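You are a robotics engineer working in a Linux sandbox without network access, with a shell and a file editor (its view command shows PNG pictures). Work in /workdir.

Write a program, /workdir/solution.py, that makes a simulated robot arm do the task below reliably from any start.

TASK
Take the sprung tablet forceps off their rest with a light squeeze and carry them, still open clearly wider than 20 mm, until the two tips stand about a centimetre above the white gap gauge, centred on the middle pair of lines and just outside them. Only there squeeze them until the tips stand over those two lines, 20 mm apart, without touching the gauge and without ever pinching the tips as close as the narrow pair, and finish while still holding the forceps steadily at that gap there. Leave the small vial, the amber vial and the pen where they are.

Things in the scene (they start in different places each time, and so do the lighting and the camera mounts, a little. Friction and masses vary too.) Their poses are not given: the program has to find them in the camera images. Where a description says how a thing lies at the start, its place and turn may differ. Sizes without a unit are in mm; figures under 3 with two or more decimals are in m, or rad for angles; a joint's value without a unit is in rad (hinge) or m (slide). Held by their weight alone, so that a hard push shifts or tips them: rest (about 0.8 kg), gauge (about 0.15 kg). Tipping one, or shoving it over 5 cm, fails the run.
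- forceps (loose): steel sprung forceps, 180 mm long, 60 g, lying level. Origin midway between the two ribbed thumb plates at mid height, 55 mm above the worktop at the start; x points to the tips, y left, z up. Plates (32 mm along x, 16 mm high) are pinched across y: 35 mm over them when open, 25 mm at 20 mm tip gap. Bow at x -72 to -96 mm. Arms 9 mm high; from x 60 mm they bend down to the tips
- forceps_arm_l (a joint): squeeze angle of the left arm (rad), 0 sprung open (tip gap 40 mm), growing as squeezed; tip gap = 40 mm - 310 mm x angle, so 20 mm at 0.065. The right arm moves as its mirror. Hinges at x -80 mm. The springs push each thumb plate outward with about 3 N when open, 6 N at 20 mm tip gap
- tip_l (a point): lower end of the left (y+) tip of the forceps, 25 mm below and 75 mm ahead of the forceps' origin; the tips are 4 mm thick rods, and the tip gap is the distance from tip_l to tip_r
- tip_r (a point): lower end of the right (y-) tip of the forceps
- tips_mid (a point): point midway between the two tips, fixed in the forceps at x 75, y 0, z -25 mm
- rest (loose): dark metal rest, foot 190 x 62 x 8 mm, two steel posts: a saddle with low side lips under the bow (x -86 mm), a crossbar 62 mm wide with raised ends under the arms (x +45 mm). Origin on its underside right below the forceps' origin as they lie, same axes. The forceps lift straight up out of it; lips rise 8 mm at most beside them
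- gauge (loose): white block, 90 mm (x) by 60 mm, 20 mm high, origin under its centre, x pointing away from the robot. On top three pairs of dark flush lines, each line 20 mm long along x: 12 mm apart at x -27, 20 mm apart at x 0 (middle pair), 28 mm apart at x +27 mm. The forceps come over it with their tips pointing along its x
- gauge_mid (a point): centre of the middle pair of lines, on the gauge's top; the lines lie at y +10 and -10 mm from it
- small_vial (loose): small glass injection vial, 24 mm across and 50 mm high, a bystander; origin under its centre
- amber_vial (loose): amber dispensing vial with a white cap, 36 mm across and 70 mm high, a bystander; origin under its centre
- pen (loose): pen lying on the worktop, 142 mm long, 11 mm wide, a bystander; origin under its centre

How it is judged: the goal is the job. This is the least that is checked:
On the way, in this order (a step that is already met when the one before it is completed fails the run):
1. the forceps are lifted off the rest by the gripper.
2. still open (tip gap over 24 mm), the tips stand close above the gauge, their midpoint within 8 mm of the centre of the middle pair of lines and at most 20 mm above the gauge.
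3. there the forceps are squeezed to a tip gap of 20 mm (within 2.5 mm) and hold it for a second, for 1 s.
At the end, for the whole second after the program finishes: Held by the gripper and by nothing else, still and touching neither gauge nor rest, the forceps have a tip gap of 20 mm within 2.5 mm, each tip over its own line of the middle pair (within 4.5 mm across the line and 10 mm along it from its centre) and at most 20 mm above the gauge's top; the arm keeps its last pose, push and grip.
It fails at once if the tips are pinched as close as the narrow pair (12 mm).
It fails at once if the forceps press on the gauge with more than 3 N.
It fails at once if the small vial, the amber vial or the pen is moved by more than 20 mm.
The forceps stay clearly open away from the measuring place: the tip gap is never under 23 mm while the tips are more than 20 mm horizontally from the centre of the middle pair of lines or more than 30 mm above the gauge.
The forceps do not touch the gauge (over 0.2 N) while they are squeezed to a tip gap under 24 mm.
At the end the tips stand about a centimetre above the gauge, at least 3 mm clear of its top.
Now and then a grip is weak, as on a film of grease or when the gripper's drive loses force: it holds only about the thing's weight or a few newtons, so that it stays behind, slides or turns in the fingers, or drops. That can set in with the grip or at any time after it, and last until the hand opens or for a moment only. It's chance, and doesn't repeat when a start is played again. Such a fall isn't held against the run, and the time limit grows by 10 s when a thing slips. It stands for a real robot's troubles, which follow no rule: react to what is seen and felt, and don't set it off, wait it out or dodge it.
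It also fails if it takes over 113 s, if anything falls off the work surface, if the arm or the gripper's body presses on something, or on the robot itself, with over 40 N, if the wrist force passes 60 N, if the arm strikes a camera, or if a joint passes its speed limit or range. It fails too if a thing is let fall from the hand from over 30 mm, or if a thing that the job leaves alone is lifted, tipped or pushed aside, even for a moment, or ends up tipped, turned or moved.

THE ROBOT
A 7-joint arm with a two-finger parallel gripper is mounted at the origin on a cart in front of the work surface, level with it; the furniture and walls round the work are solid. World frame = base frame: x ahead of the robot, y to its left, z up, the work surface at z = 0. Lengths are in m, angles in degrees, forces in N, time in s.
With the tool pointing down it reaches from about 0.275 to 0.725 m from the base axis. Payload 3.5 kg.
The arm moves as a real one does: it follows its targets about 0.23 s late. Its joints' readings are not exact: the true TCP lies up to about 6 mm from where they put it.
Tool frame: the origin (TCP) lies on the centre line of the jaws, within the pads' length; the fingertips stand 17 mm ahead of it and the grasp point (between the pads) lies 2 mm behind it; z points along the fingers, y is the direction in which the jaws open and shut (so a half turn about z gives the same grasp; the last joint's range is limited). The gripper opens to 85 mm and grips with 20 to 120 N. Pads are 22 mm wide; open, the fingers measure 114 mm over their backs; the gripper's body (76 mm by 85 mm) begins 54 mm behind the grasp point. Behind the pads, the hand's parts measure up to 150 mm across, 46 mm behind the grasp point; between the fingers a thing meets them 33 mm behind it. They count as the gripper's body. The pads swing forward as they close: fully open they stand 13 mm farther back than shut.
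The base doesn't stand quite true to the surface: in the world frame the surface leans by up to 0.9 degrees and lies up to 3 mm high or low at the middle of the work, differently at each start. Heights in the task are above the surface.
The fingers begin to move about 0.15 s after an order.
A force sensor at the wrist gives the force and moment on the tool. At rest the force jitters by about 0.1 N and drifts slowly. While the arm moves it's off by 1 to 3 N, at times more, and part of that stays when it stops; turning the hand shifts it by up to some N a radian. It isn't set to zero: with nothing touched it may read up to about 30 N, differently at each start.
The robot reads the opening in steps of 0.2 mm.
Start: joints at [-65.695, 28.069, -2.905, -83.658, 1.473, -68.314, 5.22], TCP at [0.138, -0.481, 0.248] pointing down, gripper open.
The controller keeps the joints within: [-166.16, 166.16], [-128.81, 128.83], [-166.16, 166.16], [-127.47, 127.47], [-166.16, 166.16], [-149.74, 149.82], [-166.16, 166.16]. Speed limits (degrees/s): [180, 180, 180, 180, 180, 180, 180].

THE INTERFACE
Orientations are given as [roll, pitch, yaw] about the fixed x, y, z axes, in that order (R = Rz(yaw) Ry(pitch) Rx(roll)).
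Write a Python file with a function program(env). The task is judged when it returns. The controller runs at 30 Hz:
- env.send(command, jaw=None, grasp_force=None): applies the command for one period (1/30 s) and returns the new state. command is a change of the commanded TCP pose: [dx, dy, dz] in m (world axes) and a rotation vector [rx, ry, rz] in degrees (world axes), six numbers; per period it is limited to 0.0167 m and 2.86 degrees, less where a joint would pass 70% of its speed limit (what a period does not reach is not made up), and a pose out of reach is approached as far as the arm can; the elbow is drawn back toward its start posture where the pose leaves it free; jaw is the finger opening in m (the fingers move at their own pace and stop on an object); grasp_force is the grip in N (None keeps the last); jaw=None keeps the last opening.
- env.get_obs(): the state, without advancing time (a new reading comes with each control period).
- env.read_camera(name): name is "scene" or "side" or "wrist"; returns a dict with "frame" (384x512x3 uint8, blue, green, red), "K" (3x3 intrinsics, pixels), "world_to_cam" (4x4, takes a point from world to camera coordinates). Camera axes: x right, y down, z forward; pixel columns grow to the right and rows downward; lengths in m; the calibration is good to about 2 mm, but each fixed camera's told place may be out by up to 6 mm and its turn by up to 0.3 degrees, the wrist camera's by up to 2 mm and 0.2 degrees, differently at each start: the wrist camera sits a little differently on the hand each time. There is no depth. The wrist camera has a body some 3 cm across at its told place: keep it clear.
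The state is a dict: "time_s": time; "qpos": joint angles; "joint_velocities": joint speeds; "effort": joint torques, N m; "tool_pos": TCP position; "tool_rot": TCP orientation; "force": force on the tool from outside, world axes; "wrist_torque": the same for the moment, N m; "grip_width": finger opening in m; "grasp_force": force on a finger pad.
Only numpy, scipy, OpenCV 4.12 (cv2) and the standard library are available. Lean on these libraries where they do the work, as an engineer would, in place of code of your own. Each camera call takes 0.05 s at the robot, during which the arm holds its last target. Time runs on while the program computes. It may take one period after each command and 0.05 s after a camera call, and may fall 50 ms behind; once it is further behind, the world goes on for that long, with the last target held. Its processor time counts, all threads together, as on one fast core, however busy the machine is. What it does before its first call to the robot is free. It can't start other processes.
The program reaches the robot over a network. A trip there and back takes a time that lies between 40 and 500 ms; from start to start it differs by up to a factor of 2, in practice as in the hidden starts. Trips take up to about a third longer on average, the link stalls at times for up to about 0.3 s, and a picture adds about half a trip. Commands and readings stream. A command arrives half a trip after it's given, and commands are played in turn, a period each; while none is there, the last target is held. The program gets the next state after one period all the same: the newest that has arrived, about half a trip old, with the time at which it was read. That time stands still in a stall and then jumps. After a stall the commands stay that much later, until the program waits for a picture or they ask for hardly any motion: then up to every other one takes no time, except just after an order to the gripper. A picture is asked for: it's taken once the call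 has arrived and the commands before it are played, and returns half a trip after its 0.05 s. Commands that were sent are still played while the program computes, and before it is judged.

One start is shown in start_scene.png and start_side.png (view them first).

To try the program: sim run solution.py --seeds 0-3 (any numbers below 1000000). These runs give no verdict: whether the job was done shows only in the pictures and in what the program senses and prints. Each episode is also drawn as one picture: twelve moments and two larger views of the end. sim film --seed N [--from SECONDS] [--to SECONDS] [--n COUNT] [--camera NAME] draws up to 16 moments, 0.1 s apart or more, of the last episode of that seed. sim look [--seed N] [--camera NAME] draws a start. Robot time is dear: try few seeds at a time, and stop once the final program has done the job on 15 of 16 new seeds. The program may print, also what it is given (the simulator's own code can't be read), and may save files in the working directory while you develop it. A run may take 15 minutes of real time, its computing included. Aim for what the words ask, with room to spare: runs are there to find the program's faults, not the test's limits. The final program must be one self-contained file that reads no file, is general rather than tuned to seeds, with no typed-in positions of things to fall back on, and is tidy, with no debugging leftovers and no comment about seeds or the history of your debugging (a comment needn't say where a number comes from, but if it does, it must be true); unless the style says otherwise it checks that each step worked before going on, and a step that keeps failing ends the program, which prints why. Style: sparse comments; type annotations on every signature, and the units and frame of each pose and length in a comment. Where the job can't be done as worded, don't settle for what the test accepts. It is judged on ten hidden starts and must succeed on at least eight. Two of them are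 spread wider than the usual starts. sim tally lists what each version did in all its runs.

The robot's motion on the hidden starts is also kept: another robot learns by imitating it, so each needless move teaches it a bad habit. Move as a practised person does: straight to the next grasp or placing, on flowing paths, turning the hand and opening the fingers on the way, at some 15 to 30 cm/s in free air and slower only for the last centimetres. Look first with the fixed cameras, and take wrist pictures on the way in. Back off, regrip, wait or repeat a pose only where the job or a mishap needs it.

View /workdir/start_scene.png

View /workdir/start_side.png

```bash
cd /workdir; ls -la; sim --help; sim run --help; sim look --help; sim film --help; python -V; nproc
```

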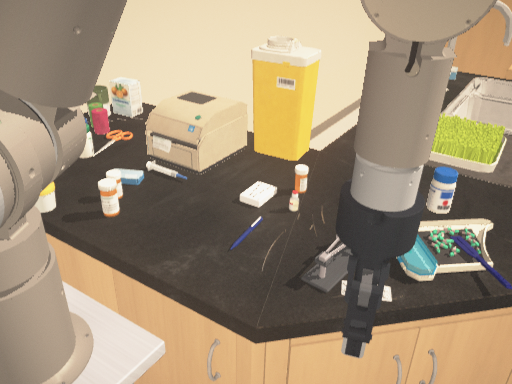

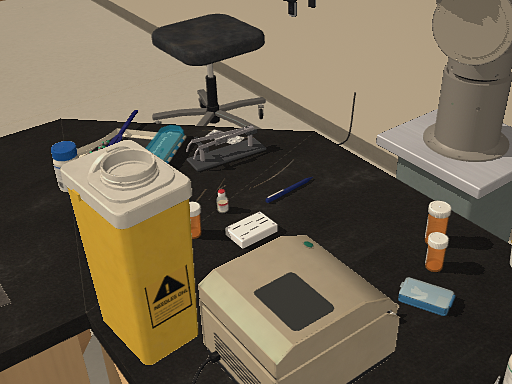

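```text
total 560
drwxr-xr-x  3 agent agent   4096 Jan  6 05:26 .
drwxr-xr-x 23 root  root    4096 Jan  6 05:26 ..
drwxr-xr-x  2 agent agent   4096 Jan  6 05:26 pics
-rw-r--r--  1 agent agent 275817 Jan  1  1970 start_scene.png
-rw-r--r--  1 agent agent 280201 Jan  1  1970 start_side.png
usage: sim [-h] {run,look,film,tally} ...

positional arguments:
  {run,look,film,tally}

options:
  -h, --help            show this help message and exit
usage: sim run [-h] [--seeds SEEDS] [--film] program

positional arguments:
  program

options:
  -h, --help     show this help message and exit
  --seeds SEEDS
  --film
usage: sim look [-h] [--seed SEED] [--camera CAMERA]

options:
  -h, --help       show this help message and exit
  --seed SEED
  --camera CAMERA
usage: sim film [-h] [--seed SEED] [--from START] [--to STOP] [--n N]
                [--camera CAMERA]

options:
  -h, --help       show this help message and exit
  --seed SEED
  --from START
  --to STOP
  --n N
  --camera CAMERA
Python 3.13.15
4
```

```bash
cd /workdir; for s in 0 1 2 3; do sim look --seed $s; done; sim look --seed 0 --camera wrist; ls pics; sim tally
```

```text
picture: /workdir/pics/look_1.png
picture: /workdir/pics/look_2.png
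picture: /workdir/pics/look_3.png
picture: /workdir/pics/look_4.png
picture: /workdir/pics/look_5.png
look_1.png
look_2.png
look_3.png
look_4.png
look_5.png
no runs yet
```

View /workdir/pics/look_1.png

View /workdir/pics/look_2.png

View /workdir/pics/look_5.png

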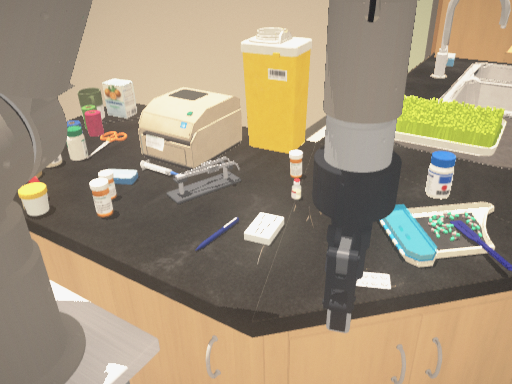

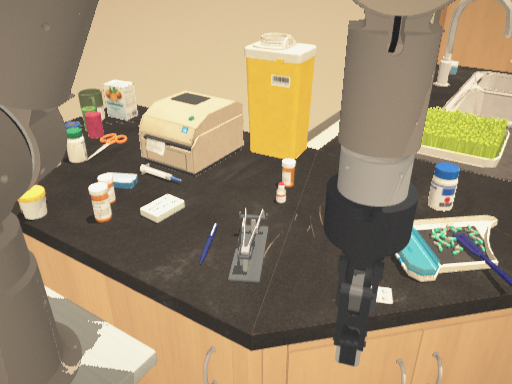

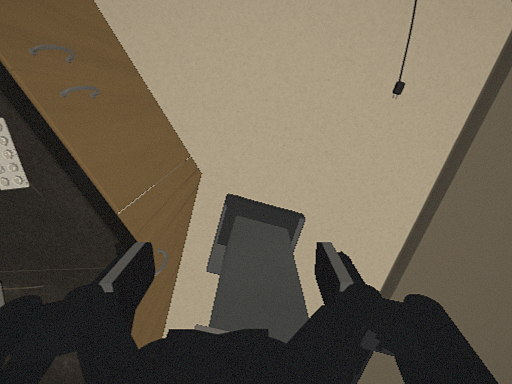

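```bash
cd /workdir; mkdir -p data; cat > probe0.py <<'E'
import numpy as np, pickle, os, time
def program(env):
    o=env.get_obs()
    d={'obs':o}
    for n in ('scene','side','wrist'):
        d[n]=env.read_camera(n)
    ts=[]
    for i in range(5):
        ts.append(env.send([0]*6)['time_s'])
    i=0
    while os.path.exists(f'/workdir/data/s{i}.pkl'): i+=1
    pickle.dump(d,open(f'/workdir/data/s{i}.pkl','wb'))
    np.set_printoptions(precision=4,suppress=True)
    print(i,o,ts)
    for n in ('scene','side','wrist'): print(n,d[n]['K'],np.linalg.inv(d[n]['world_to_cam']))
E
sim run probe0.py --seeds 0-1; ls data pics
```

```text
seed 0: ran (3.22 s)
  peaks (forces smoothed over 0.04 s; joint_speed as a share of its limit): {'wrist_N': 0.06, 'joint_speed': 0.0}
  printed:
    0 {'time_s': 0.0, 'qpos': array([-65.6906,  28.0718,  -2.8033, -84.0314,   1.5306, -68.3131,
             5.2198]), 'joint_velocities': array([-0.0663, -0.09  , -0.0737,  0.0187,  0.0846,  0.2099,  0.0152]), 'effort': array([ -0.3608, -74.5295,  -7.3901,  22.9917,  -1.9898,  -0.0229,
             0.0061]), 'tool_pos': array([ 0.1377, -0.4776,  0.246 ]), 'tool_rot': array([-179.9354,    0.3892,  -73.9586]), 'force': array([  9.2684,  18.1111, -30.3551]), 'wrist_torque': array([ 0.5989, -0.0306,  0.1619]), 'grasp_force': 0.0, 'grip_width': 0.085324} [1.4583, 1.4917, 1.525, 1.5583, 1.5833]
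    scene [[466.2887   0.     257.5686]
     [  0.     466.2887 188.9834]
     [  0.       0.       1.    ]] [[ 0.5384 -0.4225  0.7291 -0.2172]
     [-0.8419 -0.2324  0.487  -0.6119]
     [-0.0363 -0.8761 -0.4808  0.5782]
     [ 0.      0.      0.      1.    ]]
    side [[634.2057   0.     260.6198]
     [  0.     634.2057 190.4921]
     [  0.       0.       1.    ]] [[-0.8303  0.3095 -0.4635  1.1814]
     [ 0.5573  0.4534 -0.6956  0.8307]
     [-0.0051 -0.8359 -0.5489  0.7957]
     [ 0.      0.      0.      1.    ]]
    wrist [[275.1736   0.     257.9497]
     [  0.     275.1736 190.6169]
     [  0.       0.       1.    ]] [[-0.9614 -0.2628 -0.0818  0.145 ]
     [-0.2752  0.916   0.2918 -0.5543]
     [-0.0017  0.3031 -0.953   0.371 ]
     [ 0.      0.      0.      1.    ]]
seed 1: ran (4.15 s)
  peaks (forces smoothed over 0.04 s; joint_speed as a share of its limit): {'wrist_N': 0.06, 'joint_speed': 0.0}
  printed:
    1 {'time_s': 0.0, 'qpos': array([-65.7015,  28.072 ,  -2.8113, -83.6633,   1.5294, -68.3131,
             5.2196]), 'joint_velocities': array([-0.059 , -0.0217,  0.2299,  0.1535,  0.1018,  0.1247,  0.0742]), 'effort': array([  0.663 , -74.8052,  -6.9366,  27.2063,  -1.9401,  -0.089 ,
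             0.0062]), 'tool_pos': array([ 0.1387, -0.4804,  0.248 ]), 'tool_rot': array([-179.9032,    0.0225,  -73.9673]), 'force': array([  2.7792, -17.0539,  -7.8218]), 'wrist_torque': array([ 0.0454, -0.0264,  0.051 ]), 'grasp_force': 0.0, 'grip_width': 0.085324} [2.2, 2.2333, 2.2667, 2.3, 2.3333]
    scene [[466.2887   0.     257.5686]
     [  0.     466.2887 188.9834]
     [  0.       0.       1.    ]] [[ 0.5477 -0.4154  0.7263 -0.1939]
     [-0.8366 -0.2613  0.4814 -0.5882]
     [-0.0102 -0.8713 -0.4906  0.5924]
     [ 0.      0.      0.      1.    ]]
    side [[634.2057   0.     260.6198]
     [  0.     634.2057 190.4921]
     [  0.       0.       1.    ]] [[-0.8258  0.3078 -0.4726  1.2088]
     [ 0.564   0.4541 -0.6897  0.843 ]
     [ 0.0023 -0.8361 -0.5486  0.8001]
     [ 0.      0.      0.      1.    ]]
    wrist [[275.1736   0.     257.9497]
     [  0.     275.1736 190.6169]
     [  0.       0.       1.    ]] [[-0.9614 -0.2634 -0.0795  0.1457]
     [-0.2751  0.9179  0.286  -0.5564]
     [-0.0023  0.2969 -0.9549  0.3735]
     [ 0.      0.      0.      1.    ]]
seed 0 drawn, picture: /workdir/pics/film_2_0.png
seed 1 drawn, picture: /workdir/pics/film_2_1.png
2 run
data:
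s0.pkl
s1.pkl

pics:
film_2_0.png
film_2_1.png
look_1.png
look_2.png
look_3.png
look_4.png
look_5.png
```

```bash
cd /workdir; rm pics/look*; cat > looks.sh <<'E'
mkdir -p looks
for s in $(seq 0 15); do for c in scene side; do p=$(sim look --seed $s --camera $c | awk '{print $2}'); mv $p looks/${c}_$s.png; done; done
E
time bash looks.sh; python -c "
import cv2,numpy as np
for c,(x0,y0,x1,y1) in (('scene',(60,120,420,330)),('side',(100,90,460,300))):
    ims=[cv2.imread(f'looks/{c}_{s}.png')[y0:y1,x0:x1] for s in range(16)]
    cv2.imwrite(f'pics/m_{c}.png',np.vstack([np.hstack(ims[i*4:i*4+4]) for i in range(4)]))
"; sim tally
```

View /workdir/pics/m_scene.png

View /workdir/pics/m_side.png

```text
version 1, probe0.py: 2 runs, on seeds 0-1; peak wrist force 0 N, highest fall 0 mm, largest shift of a thing to be left alone 0 mm
The program as it stands hasn't run.

real	0m42.217s
user	0m0.840s
sys	0m0.247s
```

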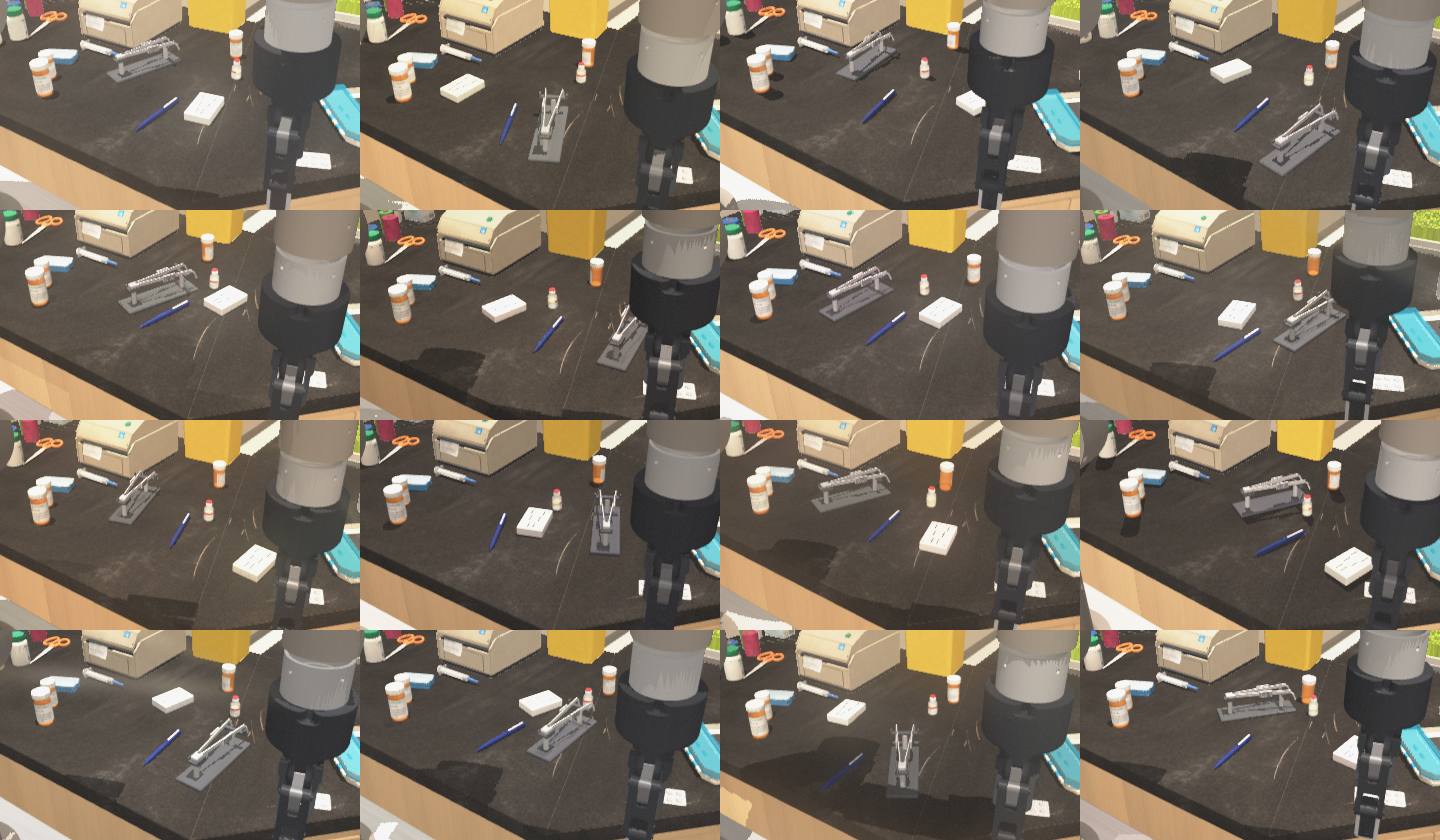

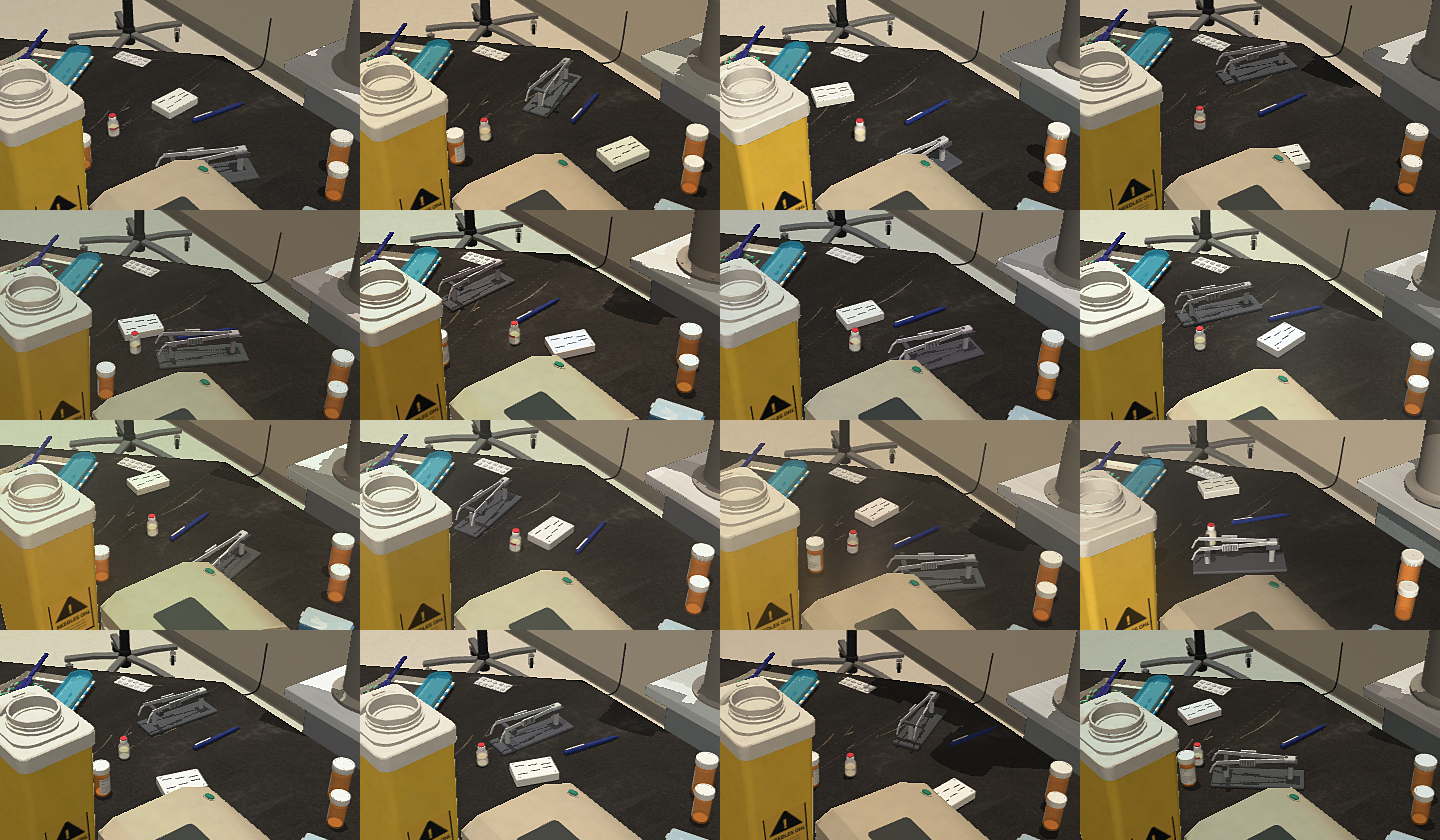

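```bash
cd /workdir; cat > tv.py <<'E'
import numpy as np,cv2,pickle,sys
def ortho(c,z,x0=0.2,x1=0.75,y0=-0.4,y1=0.4,res=0.001):
    xs=np.arange(x1,x0,-res); ys=np.arange(y1,y0,-res)
    X,Y=np.meshgrid(xs,ys,indexing='ij')
    P=np.stack([X,Y,np.full_like(X,z)],-1)@c['world_to_cam'][:3,:3].T+c['world_to_cam'][:3,3]
    uv=P@c['K'].T; uv=(uv[...,:2]/uv[...,2:]).astype(np.float32)
    return cv2.remap(c['frame'],uv[...,0],uv[...,1],cv2.INTER_LINEAR)
if __name__=='__main__':
    rows=[]
    for s in (0,1):
        d=pickle.load(open(f'data/s{s}.pkl','rb'))
        rows.append(np.hstack([ortho(d[n],0.008) for n in('scene','side')]))
    im=np.vstack(rows)
    for k in range(0,1600,100): im[:,k]=(0,120,0)
    for k in (50,150,250,350,450): im[k]=im[k+550]=(0,120,0)
    cv2.imwrite('pics/o.png',im)
E
python tv.py
```

View /workdir/pics/o.png

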